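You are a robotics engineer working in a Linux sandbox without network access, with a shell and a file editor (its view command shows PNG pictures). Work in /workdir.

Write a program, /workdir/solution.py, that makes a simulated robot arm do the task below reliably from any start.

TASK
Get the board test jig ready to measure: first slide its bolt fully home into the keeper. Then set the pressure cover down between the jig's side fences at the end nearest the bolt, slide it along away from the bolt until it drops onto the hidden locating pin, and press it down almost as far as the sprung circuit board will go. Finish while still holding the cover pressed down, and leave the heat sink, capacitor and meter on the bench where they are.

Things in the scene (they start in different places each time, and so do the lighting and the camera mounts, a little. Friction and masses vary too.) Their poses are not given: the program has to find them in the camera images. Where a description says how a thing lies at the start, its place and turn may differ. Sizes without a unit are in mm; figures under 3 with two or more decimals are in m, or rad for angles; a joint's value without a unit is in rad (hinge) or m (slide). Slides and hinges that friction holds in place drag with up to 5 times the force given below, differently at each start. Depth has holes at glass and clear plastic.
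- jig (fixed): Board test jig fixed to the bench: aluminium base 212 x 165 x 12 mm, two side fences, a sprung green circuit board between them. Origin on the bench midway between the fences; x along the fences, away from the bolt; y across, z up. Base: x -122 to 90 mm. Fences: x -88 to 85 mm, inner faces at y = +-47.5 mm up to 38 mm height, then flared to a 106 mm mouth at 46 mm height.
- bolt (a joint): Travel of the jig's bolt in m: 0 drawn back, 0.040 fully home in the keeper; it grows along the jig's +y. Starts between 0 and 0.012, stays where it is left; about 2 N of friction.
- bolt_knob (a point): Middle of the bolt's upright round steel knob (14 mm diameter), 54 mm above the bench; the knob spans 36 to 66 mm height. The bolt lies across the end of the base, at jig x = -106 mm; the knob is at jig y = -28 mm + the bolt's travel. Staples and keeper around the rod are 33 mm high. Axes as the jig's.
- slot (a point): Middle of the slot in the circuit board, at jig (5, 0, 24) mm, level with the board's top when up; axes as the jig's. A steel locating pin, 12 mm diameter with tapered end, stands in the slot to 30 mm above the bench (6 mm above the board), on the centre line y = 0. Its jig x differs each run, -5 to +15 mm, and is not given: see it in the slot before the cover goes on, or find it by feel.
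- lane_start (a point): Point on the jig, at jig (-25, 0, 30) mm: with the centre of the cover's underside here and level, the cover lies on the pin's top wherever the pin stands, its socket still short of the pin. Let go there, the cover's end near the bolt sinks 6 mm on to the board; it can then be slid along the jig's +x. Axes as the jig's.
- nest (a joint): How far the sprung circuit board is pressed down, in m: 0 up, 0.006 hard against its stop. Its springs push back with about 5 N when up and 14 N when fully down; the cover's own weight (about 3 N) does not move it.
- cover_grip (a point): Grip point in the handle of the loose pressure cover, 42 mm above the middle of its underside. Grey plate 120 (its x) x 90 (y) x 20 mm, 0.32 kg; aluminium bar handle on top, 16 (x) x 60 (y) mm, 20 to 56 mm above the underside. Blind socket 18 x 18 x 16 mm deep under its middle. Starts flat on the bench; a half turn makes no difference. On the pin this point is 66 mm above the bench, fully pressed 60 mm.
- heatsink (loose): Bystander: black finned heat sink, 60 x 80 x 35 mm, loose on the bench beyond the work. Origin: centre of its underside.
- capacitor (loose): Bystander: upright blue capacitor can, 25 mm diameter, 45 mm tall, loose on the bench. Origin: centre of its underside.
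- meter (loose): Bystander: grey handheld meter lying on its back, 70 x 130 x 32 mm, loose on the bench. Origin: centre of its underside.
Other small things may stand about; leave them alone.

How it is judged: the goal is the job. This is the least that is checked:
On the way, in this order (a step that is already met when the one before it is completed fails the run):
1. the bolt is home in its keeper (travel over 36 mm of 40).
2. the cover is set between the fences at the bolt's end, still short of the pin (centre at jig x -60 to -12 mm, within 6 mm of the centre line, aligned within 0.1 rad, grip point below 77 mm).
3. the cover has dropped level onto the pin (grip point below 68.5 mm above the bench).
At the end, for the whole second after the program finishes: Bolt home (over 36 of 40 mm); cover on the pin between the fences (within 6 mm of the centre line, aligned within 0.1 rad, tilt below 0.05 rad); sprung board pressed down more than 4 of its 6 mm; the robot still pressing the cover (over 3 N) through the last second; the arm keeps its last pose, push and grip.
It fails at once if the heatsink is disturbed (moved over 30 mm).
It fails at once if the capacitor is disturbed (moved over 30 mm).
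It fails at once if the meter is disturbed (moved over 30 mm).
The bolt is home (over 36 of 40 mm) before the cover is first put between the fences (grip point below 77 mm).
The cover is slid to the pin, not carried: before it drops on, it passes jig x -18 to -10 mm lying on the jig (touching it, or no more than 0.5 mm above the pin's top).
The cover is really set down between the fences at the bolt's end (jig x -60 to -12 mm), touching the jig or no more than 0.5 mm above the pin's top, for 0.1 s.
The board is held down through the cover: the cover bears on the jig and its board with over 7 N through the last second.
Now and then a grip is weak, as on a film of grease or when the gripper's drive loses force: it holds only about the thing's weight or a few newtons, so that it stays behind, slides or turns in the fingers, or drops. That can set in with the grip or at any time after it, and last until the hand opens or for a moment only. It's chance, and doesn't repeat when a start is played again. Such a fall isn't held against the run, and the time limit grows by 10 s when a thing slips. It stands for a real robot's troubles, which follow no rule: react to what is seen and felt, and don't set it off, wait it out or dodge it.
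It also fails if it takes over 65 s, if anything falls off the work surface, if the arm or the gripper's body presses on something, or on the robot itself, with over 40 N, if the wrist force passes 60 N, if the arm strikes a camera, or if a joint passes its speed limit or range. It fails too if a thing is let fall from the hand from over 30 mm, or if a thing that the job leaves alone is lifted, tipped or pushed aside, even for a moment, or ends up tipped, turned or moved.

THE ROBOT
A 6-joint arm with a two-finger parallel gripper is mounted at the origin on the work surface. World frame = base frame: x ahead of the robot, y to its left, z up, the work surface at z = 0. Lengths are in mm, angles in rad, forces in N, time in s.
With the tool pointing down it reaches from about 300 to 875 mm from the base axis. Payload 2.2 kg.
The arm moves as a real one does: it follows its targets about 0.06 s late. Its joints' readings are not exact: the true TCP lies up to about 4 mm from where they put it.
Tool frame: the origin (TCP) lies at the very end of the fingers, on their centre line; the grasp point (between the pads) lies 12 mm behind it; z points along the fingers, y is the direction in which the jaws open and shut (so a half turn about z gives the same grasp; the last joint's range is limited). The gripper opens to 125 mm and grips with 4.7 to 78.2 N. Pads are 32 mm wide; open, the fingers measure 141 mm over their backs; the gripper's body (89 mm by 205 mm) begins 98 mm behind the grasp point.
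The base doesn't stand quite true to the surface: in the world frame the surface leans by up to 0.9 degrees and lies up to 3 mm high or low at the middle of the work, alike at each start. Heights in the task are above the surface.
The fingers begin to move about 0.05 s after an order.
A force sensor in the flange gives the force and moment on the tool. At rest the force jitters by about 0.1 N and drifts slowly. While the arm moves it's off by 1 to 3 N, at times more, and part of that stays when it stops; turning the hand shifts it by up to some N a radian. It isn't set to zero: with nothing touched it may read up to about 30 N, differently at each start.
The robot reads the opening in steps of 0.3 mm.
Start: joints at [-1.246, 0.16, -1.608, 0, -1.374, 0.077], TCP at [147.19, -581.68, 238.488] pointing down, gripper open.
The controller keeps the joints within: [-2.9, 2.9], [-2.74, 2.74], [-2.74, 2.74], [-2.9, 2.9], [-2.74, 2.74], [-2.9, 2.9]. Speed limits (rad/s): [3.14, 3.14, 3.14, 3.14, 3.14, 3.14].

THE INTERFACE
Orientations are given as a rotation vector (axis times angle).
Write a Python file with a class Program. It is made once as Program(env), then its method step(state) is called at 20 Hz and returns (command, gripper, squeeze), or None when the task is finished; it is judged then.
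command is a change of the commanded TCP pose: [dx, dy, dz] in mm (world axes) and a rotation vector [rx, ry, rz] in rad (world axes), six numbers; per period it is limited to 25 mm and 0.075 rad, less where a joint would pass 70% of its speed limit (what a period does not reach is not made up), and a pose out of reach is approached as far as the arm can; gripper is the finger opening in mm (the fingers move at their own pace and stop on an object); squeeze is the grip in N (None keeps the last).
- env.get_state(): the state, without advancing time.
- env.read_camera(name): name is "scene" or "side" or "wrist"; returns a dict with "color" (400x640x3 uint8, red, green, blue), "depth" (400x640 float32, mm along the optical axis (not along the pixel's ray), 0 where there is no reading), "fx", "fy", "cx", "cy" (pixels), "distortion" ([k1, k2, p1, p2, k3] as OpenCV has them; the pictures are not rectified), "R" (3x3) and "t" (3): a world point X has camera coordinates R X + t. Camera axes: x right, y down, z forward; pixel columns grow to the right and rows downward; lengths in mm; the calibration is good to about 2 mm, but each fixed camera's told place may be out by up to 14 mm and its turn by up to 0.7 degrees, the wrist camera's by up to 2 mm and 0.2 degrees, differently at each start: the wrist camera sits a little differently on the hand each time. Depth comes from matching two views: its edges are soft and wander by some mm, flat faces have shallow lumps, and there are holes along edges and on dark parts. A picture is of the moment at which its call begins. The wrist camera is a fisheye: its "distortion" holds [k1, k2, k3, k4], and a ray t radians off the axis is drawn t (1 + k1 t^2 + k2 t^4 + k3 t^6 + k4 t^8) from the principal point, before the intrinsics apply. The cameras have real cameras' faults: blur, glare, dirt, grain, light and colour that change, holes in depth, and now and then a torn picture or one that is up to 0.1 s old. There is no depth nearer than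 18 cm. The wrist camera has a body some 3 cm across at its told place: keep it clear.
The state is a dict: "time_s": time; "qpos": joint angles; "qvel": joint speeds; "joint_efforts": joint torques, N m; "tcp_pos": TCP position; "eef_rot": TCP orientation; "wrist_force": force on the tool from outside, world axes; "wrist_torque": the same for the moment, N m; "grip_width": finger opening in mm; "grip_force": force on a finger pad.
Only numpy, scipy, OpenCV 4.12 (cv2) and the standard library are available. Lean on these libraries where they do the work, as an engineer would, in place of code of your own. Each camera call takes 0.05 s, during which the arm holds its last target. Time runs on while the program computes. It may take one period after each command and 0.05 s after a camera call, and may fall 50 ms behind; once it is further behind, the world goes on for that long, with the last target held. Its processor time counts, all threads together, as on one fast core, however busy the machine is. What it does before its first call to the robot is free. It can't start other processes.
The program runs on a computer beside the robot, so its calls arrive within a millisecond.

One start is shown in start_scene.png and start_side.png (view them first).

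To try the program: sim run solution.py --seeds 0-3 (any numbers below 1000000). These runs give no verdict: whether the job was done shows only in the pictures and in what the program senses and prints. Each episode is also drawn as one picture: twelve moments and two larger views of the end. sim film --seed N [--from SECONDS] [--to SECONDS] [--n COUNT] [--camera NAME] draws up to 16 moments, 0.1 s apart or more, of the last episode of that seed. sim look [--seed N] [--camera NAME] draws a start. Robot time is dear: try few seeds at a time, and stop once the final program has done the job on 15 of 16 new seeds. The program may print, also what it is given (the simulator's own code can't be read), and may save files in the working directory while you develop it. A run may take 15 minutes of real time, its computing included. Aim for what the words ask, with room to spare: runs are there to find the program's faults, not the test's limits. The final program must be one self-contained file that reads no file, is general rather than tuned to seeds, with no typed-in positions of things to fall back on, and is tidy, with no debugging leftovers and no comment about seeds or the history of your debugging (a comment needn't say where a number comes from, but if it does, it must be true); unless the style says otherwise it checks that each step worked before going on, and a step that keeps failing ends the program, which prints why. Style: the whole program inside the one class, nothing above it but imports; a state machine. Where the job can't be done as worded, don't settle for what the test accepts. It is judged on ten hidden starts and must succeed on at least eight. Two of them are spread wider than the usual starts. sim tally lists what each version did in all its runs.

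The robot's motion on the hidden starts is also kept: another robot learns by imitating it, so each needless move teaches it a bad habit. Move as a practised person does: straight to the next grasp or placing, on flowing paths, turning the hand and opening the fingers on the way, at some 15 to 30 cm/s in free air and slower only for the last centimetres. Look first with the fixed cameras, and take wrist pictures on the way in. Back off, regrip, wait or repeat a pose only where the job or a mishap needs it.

View /workdir/start_scene.png

View /workdir/start_side.png

```bash
cd /workdir; ls -la; sim --help; nproc; python3 -c "import cv2, scipy, numpy; print(cv2.__version__, scipy.__version__, numpy.__version__)"; python3 -c "import matplotlib"
```

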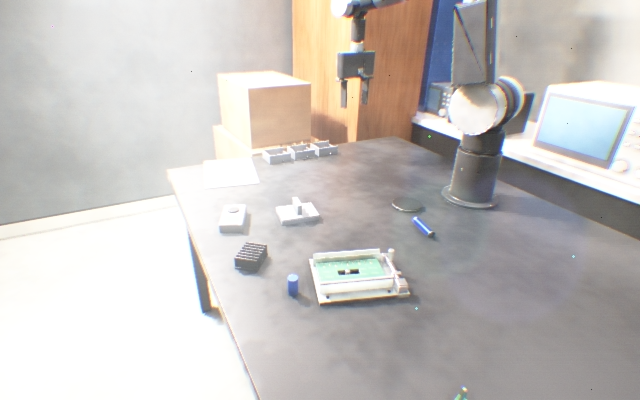

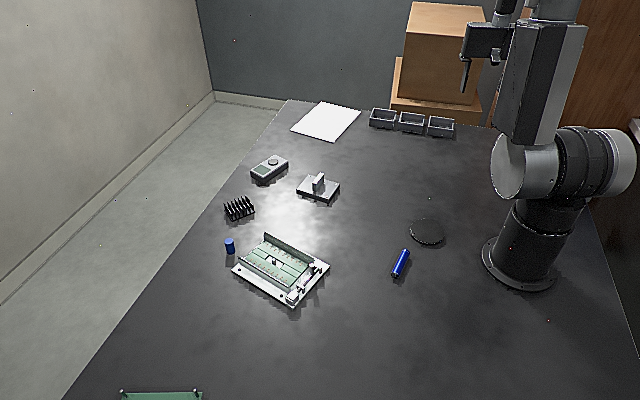

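```text
total 656
drwxr-xr-x  3 agent agent   4096 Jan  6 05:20 .
drwxr-xr-x 23 root  root    4096 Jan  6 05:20 ..
drwxr-xr-x  2 agent agent   4096 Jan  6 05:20 pics
-rw-r--r--  1 agent agent 262884 Jan  1  1970 start_scene.png
-rw-r--r--  1 agent agent 391286 Jan  1  1970 start_side.png
usage: sim [-h] {run,look,film,tally} ...

positional arguments:
  {run,look,film,tally}

options:
  -h, --help            show this help message and exit
4
4.12.0 1.16.1 2.3.5
Traceback (most recent call last):
  File "<string>", line 1, in <module>
    import matplotlib
ModuleNotFoundError: No module named 'matplotlib'
```

```bash
cd /workdir; for c in run look film tally; do sim $c --help; done; ls pics; sim tally
```

```text
usage: sim run [-h] [--seeds SEEDS] [--film] program

positional arguments:
  program

options:
  -h, --help     show this help message and exit
  --seeds SEEDS
  --film
usage: sim look [-h] [--seed SEED] [--camera CAMERA]

options:
  -h, --help       show this help message and exit
  --seed SEED
  --camera CAMERA
usage: sim film [-h] [--seed SEED] [--from START] [--to STOP] [--n N]
                [--camera CAMERA]

options:
  -h, --help       show this help message and exit
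  --seed SEED
  --from START
  --to STOP
  --n N
  --camera CAMERA
usage: sim tally [-h] [program]

positional arguments:
  program

options:
  -h, --help  show this help message and exit
no runs yet
```

```bash
cd /workdir; mkdir -p data; cat > grab.py <<'E'
import numpy as np, pickle, time, os
class Program:
    def __init__(s, env):
        s.env=env
    def step(s, st):
        d={'state':st}
        for k in range(2):
            for c in ('scene','side','wrist'):
                d[c+str(k)]=s.env.read_camera(c)
        n=len([f for f in os.listdir('data') if f.startswith('g')])
        pickle.dump(d,open('data/g%d.pkl'%n,'wb'))
        print(n,st)
        for c in ('scene','side','wrist'):
            print(c,{k:v for k,v in d[c+'0'].items() if k not in('color','depth')})
        return None
E
sim run grab.py --seeds 0-0; ls data pics
```

```text
seed 0: ran (1.6 s)
  peaks (forces smoothed over 0.04 s; joint_speed as a share of its limit): {'wrist_N': 0.16, 'joint_speed': 0.0}
  printed:
    0 {'time_s': 0.0, 'qpos': array([-1.24627774,  0.16010371, -1.60783912,  0.00240113, -1.37372042,
            0.07662724]), 'qvel': array([ 0.00134743, -0.00080212, -0.00138114, -0.00045482, -0.00185829,
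            0.00017876]), 'joint_efforts': array([ 2.56953798e-02, -4.36455209e+01,  3.40581836e+01, -1.81058478e+00,
            9.24287404e-03,  6.88324734e-03]), 'tcp_pos': array([ 148.06268174, -581.32792728,  238.3202441 ]), 'eef_rot': array([-2.47699946e+00,  1.92911833e+00, -1.94815110e-03]), 'wrist_force': array([  5.5638608 ,  10.64066877, -17.81973411]), 'wrist_torque': array([ 0.36161943, -0.01397441,  0.1059499 ]), 'grip_force': 0.0, 'grip_width': 124.992}
    scene {'fx': 363.125, 'fy': 362.15, 'cx': 321.375, 'cy': 206.90833333333333, 'distortion': array([-0.05182,  0.05373,  0.00024,  0.00125, -0.01751]), 'R': array([[-0.87279014,  0.4875478 ,  0.02311978],
           [ 0.23238897,  0.45673484, -0.85871337],
           [-0.42922342, -0.74410378, -0.51193439]]), 't': array([ 507.38046974,  -71.6491608 , 1347.62104289])}
    side {'fx': 385.01666666666665, 'fy': 385.1333333333334, 'cx': 322.5444444444445, 'cy': 201.2722222222222, 'distortion': array([ 5.900e-03, -4.444e-02, -1.500e-04, -7.000e-05,  3.001e-02]), 'R': array([[-0.94927598, -0.31364966,  0.02233856],
           [-0.22411308,  0.62503456, -0.74773333],
           [ 0.22056393, -0.71481165, -0.66362328]]), 't': array([ 543.93340069,  194.68841764, 1021.97795444])}
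    wrist {'fx': 265.145, 'fy': 265.475, 'cx': 315.96, 'cy': 198.75, 'distortion': array([-1.84e-02, -1.22e-03, -1.33e-03,  4.00e-05]), 'R': array([[-0.96938889, -0.24549967, -0.00388485],
           [-0.23853106,  0.93788564,  0.25193939],
           [-0.05820749,  0.2451539 , -0.96773522]]), 't': array([ -5.26089278, 547.98607303, 599.98555511])}
1 run
data:
g0.pkl

pics:
```

```bash
cd /workdir; sim run grab.py --seeds 1-11 | grep -E "^seed|^    [0-9]+ \{" | cut -c1-60; ls data pics
cat > view.py <<'E'
import pickle,numpy as np,cv2,sys
ims=[]
for i in range(12):
    d=pickle.load(open(f'data/g{i}.pkl','rb'))
    ims.append(np.hstack([d['scene0']['color'],d['side0']['color']]))
for k in range(2):
    cv2.imwrite(f'v{k}.png',np.vstack([np.hstack(ims[k*6+2*j:k*6+2*j+2]) for j in range(3)])[...,::-1])
d=pickle.load(open(f'data/g0.pkl','rb'))
r=[]
for c in ('scene','side','wrist'):
    z=d[c+'0']['depth']
    r.append(np.hstack([d[c+'0']['color'][...,::-1],cv2.applyColorMap(np.clip(z/8,0,255).astype('u1'),cv2.COLORMAP_TURBO)]))
    print(-d[c+'0']['R'].T@d[c+'0']['t'])
cv2.imwrite('v2.png',np.vstack(r))
E
python3 view.py
```

View /workdir/v0.png

View /workdir/v1.png

View /workdir/v2.png

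```text
seed 1: ran (1.6 s)
    4 {'time_s': 0.0, 'qpos': array([-1.24624508,  0.1601336
seed 2: ran (1.6 s)
    2 {'time_s': 0.0, 'qpos': array([-1.24620112,  0.1601347
seed 3: ran (1.6 s)
    1 {'time_s': 0.0, 'qpos': array([-1.2462328 ,  0.1601288
seed 4: ran (1.6 s)
    3 {'time_s': 0.0, 'qpos': array([-1.24623738,  0.1601350
seed 5: ran (1.6 s)
    5 {'time_s': 0.0, 'qpos': array([-1.24623034,  0.1601003
seed 6: ran (1.6 s)
    7 {'time_s': 0.0, 'qpos': array([-1.24628067,  0.1600950
seed 7: ran (1.6 s)
    8 {'time_s': 0.0, 'qpos': array([-1.24626871,  0.1601361
seed 8: ran (1.6 s)
    6 {'time_s': 0.0, 'qpos': array([-1.24624302,  0.1601136
seed 9: ran (1.6 s)
    9 {'time_s': 0.0, 'qpos': array([-1.24620371,  0.1600875
seed 10: ran (1.6 s)
    11 {'time_s': 0.0, 'qpos': array([-1.2462455 ,  0.160167
seed 11: ran (1.6 s)
    10 {'time_s': 0.0, 'qpos': array([-1.2462056 ,  0.160122
data:
g0.pkl
g1.pkl
g10.pkl
g11.pkl
g2.pkl
g3.pkl
g4.pkl
g5.pkl
g6.pkl
g7.pkl
g8.pkl
g9.pkl

pics:
[1037.91765887  788.1223457   616.63694358]
[334.56365665 779.43928391 811.63269158]
[ 160.53550059 -662.32861599  442.54744047]
```

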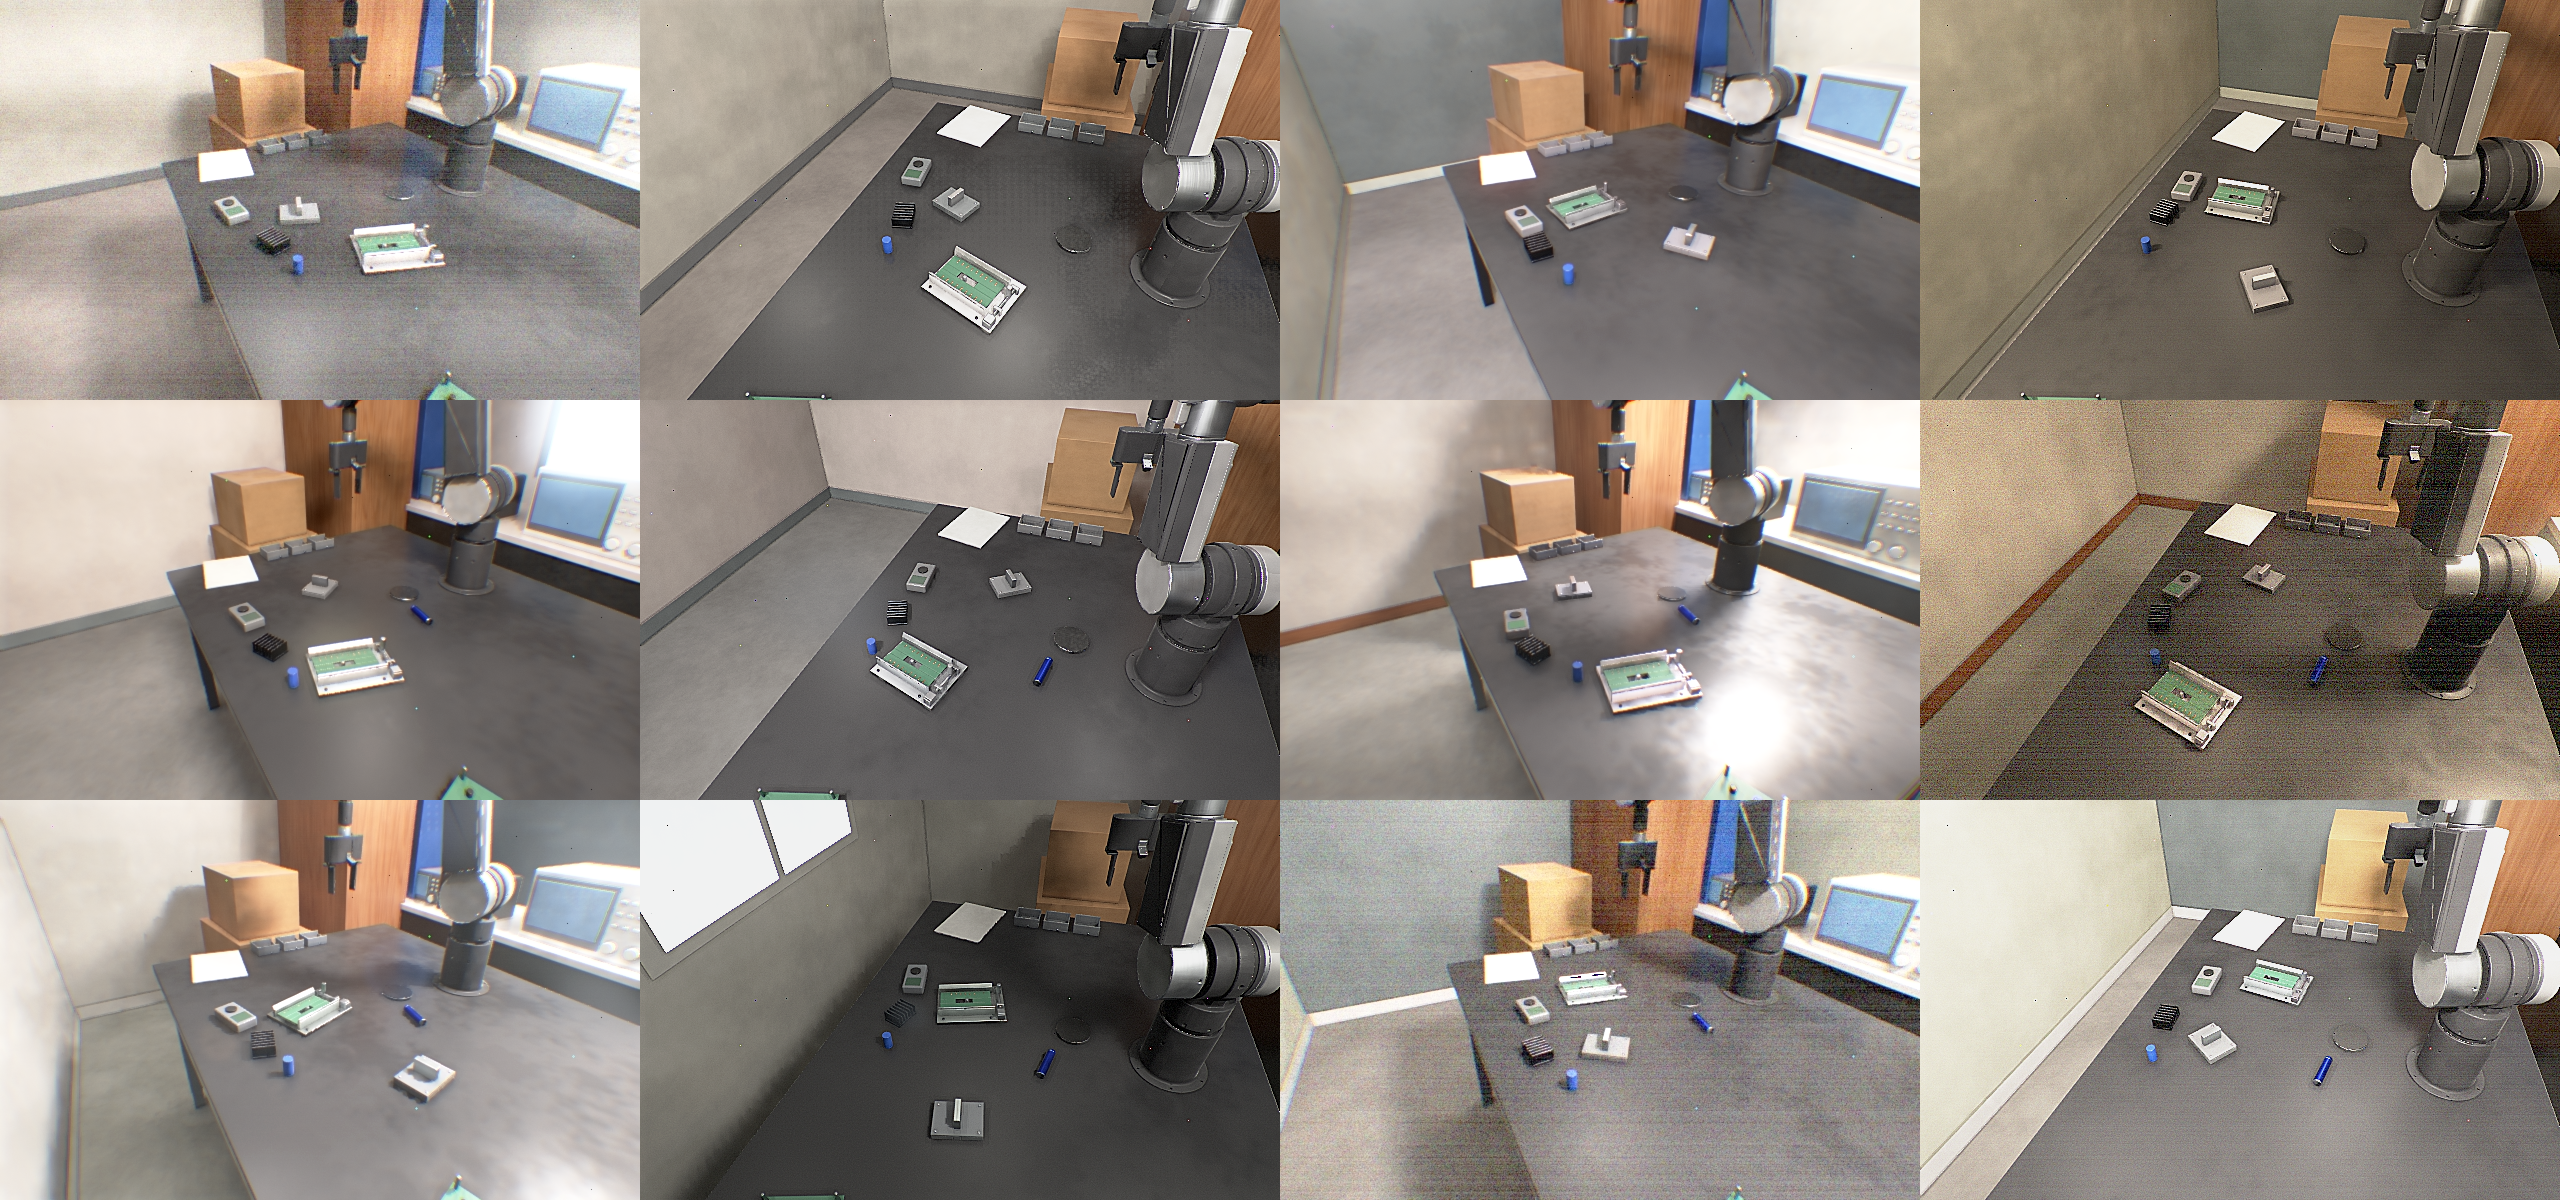

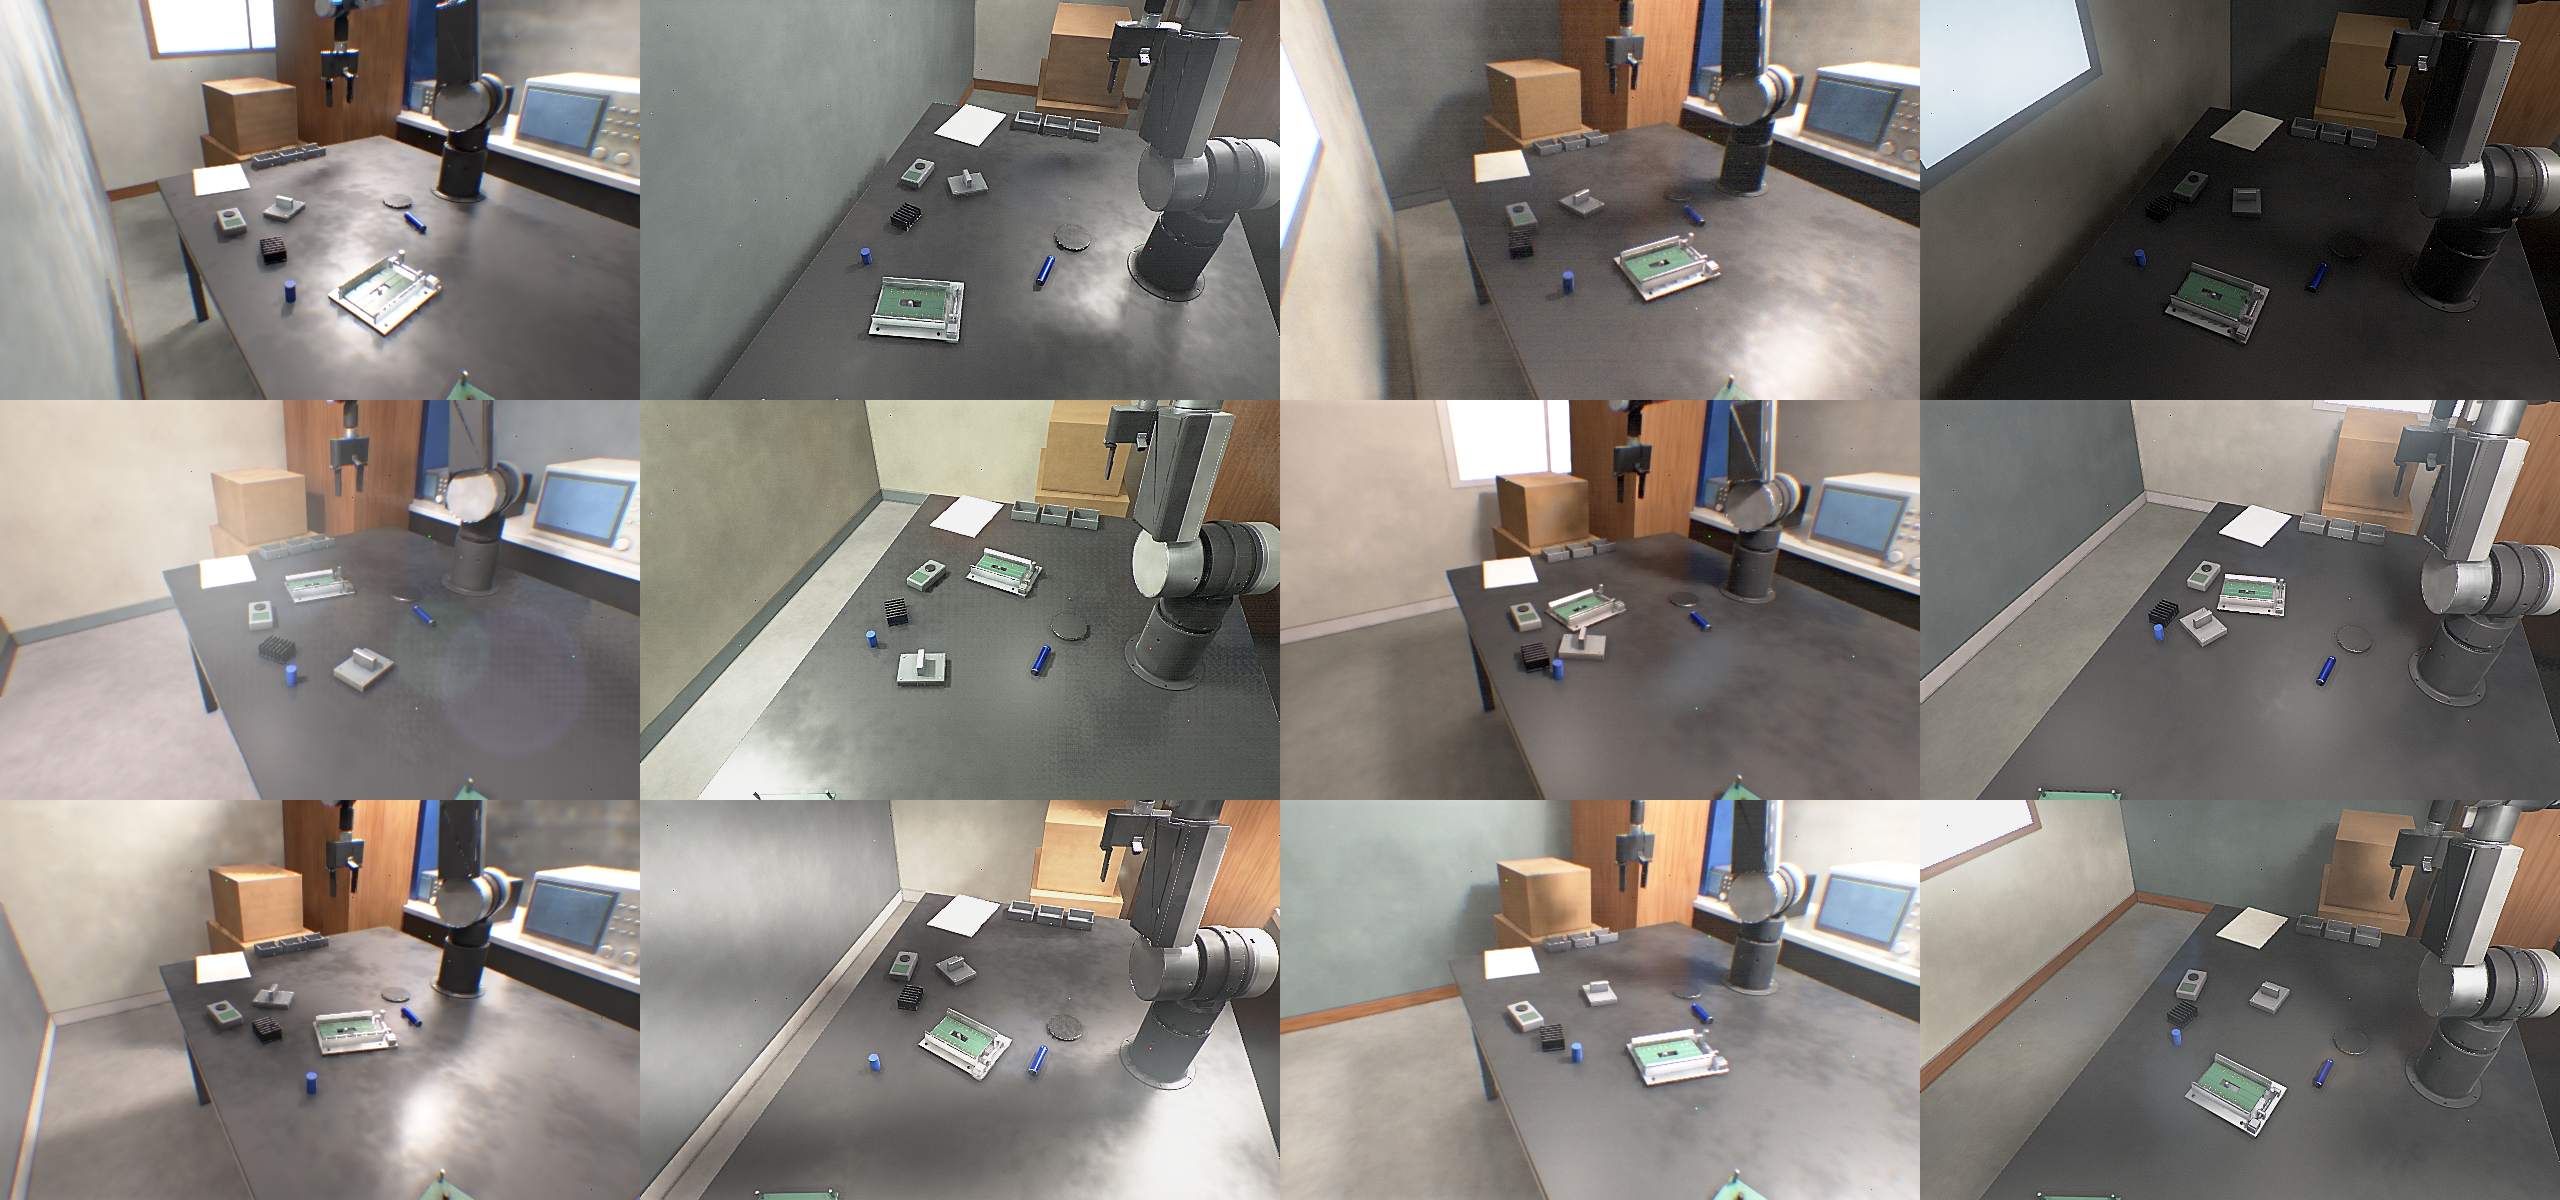

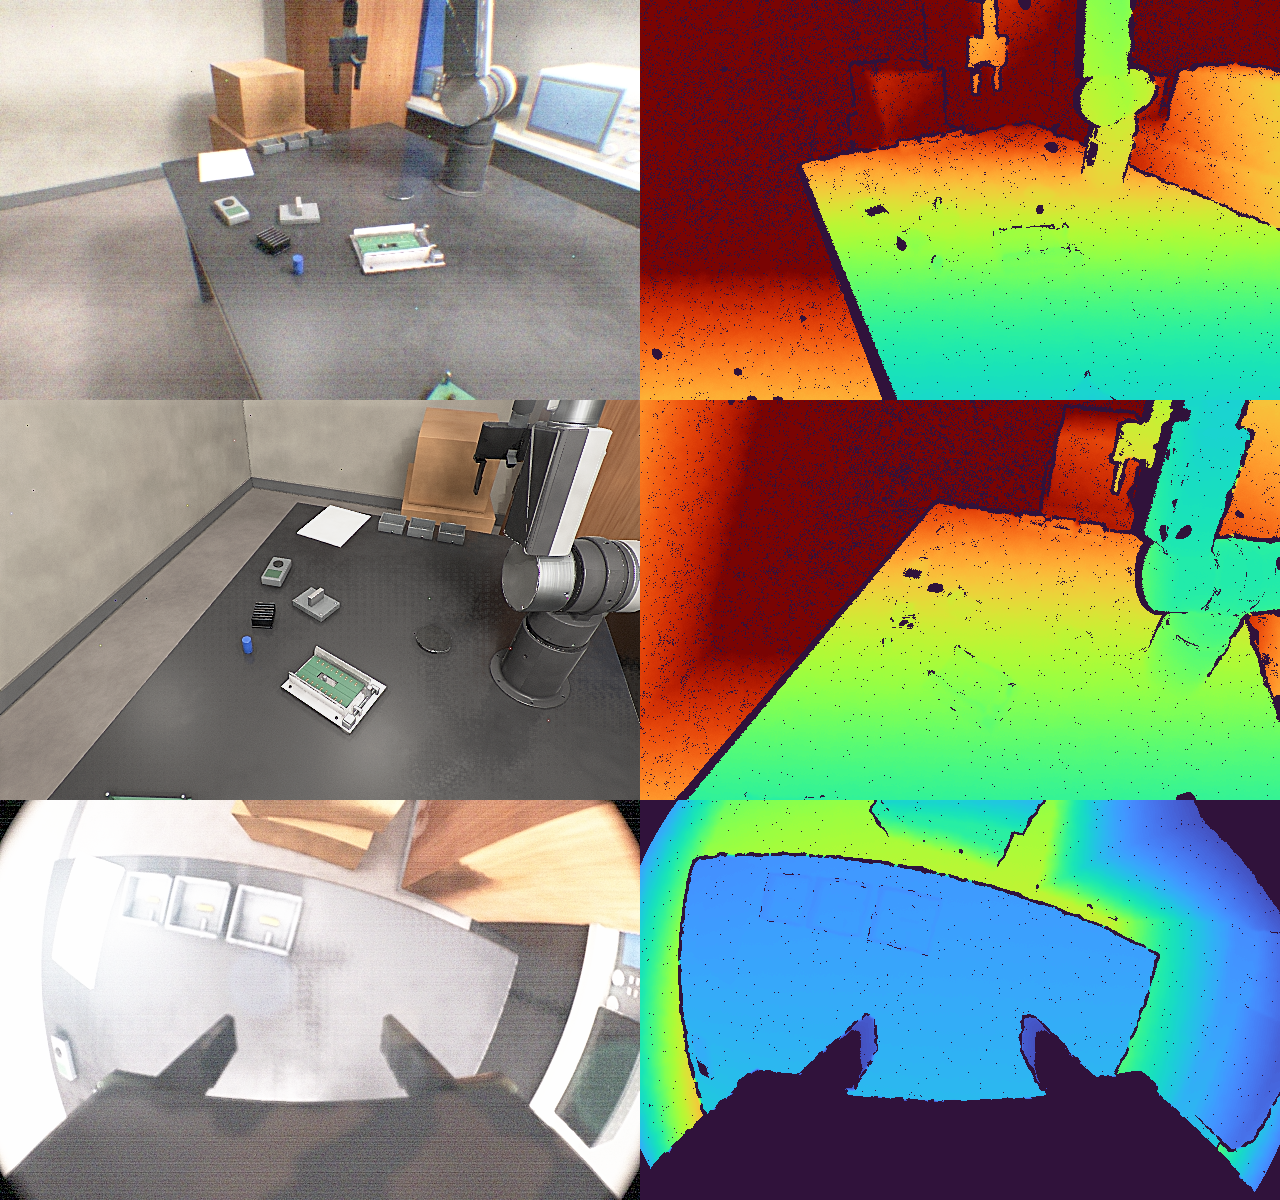

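```bash
cd /workdir; cat > lib.py <<'E'
import pickle,numpy as np,cv2
def rays(c):
    u,v=np.meshgrid(np.arange(640.),np.arange(400.))
    p=np.stack([u,v],-1).reshape(-1,1,2)
    K=np.array([[c['fx'],0,c['cx']],[0,c['fy'],c['cy']],[0,0,1]])
    D=np.array(c['distortion'])
    n=cv2.fisheye.undistortPoints(p,K,D) if len(D)==4 else cv2.undistortPoints(p,K,D)
    return np.concatenate([n.reshape(400,640,2),np.ones((400,640,1))],-1)
def cloud(c):
    P=rays(c)*c['depth'][...,None]
    return (P-c['t'])@c['R'], c['depth']>0
def plane(P):
    A=np.c_[P[:,:2],np.ones(len(P))]
    w=np.abs(P[:,2])<40
    for tol in (15,8,5,4,4):
        k=np.linalg.lstsq(A[w],P[w,2],rcond=None)[0]
        r=P[:,2]-A@k; w=np.abs(r)<tol
    return k,r[w].std()
E
cat > v.py <<'E'
from lib import *
rows=[]
for i in range(12):
    d=pickle.load(open(f'data/g{i}.pkl','rb')); row=[]
    for n in ('scene0','side0'):
        P,ok=cloud(d[n]); 
        m=ok&(P[...,0]>250)&(P[...,0]<850)&(abs(P[...,1])<450)
        P=P[m]; k,s=plane(P); print(i,n,k[:2].round(4),(k@[550,0,1]).round(1),s.round(2))
        h=P[:,2]-np.c_[P[:,:2],np.ones(len(P))]@k
        H=np.full((300,200),-20.)
        o=np.argsort(h)
        H[((P[o,1]+450)/3).astype(int),((P[o,0]-250)/3).astype(int)]=h[o]
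        row.append(cv2.resize(cv2.applyColorMap(np.clip((H+20)*3,0,255).astype('u1'),cv2.COLORMAP_TURBO),None,fx=2,fy=2,interpolation=0))
    rows.append(np.hstack(row))
cv2.imwrite('v0.png',np.vstack([np.hstack(rows[:2]),np.hstack(rows[2:4])]))
E
python3 v.py
```

View /workdir/v0.png

```text
0 scene0 [-0.0141  0.0176] 5.4 1.85
0 side0 [-0.0165  0.0141] -7.8 1.91
1 scene0 [-0.0025  0.0036] -1.1 1.82
1 side0 [-0.0029 -0.004 ] 13.4 1.94
2 scene0 [-0.0043  0.0194] -14.2 1.84
2 side0 [0.0028 0.0141] -5.9 1.99
3 scene0 [-0.0122  0.0088] 9.7 1.86
3 side0 [-0.0122  0.0143] -10.1 1.94
4 scene0 [-0.0043  0.0148] -8.8 1.81
4 side0 [-0.0123  0.0053] -1.8 1.94
5 scene0 [-0.0114  0.0038] 9.8 1.82
5 side0 [-0.0036  0.0143] -0.6 1.96
6 scene0 [0.0011 0.0002] 1.7 1.85
6 side0 [-0.0095  0.0034] 2.6 1.95
7 scene0 [-0.0011  0.0088] 6.6 1.83
7 side0 [0.0028 0.0067] 4.1 1.95
8 scene0 [-0.0122  0.0123] 0.1 1.78
8 side0 [-0.0064  0.01  ] 2.9 1.94
9 scene0 [-0.0012  0.0172] -9.7 1.84
9 side0 [-0.0105  0.0173] -19.3 1.92
10 scene0 [-0.0108  0.0041] 1.2 1.8
10 side0 [-0.0042  0.0112] 11.5 1.93
11 scene0 [-0.0009  0.0124] -1.1 1.85
11 side0 [-0.0116  0.0174] -2.5 1.96
```

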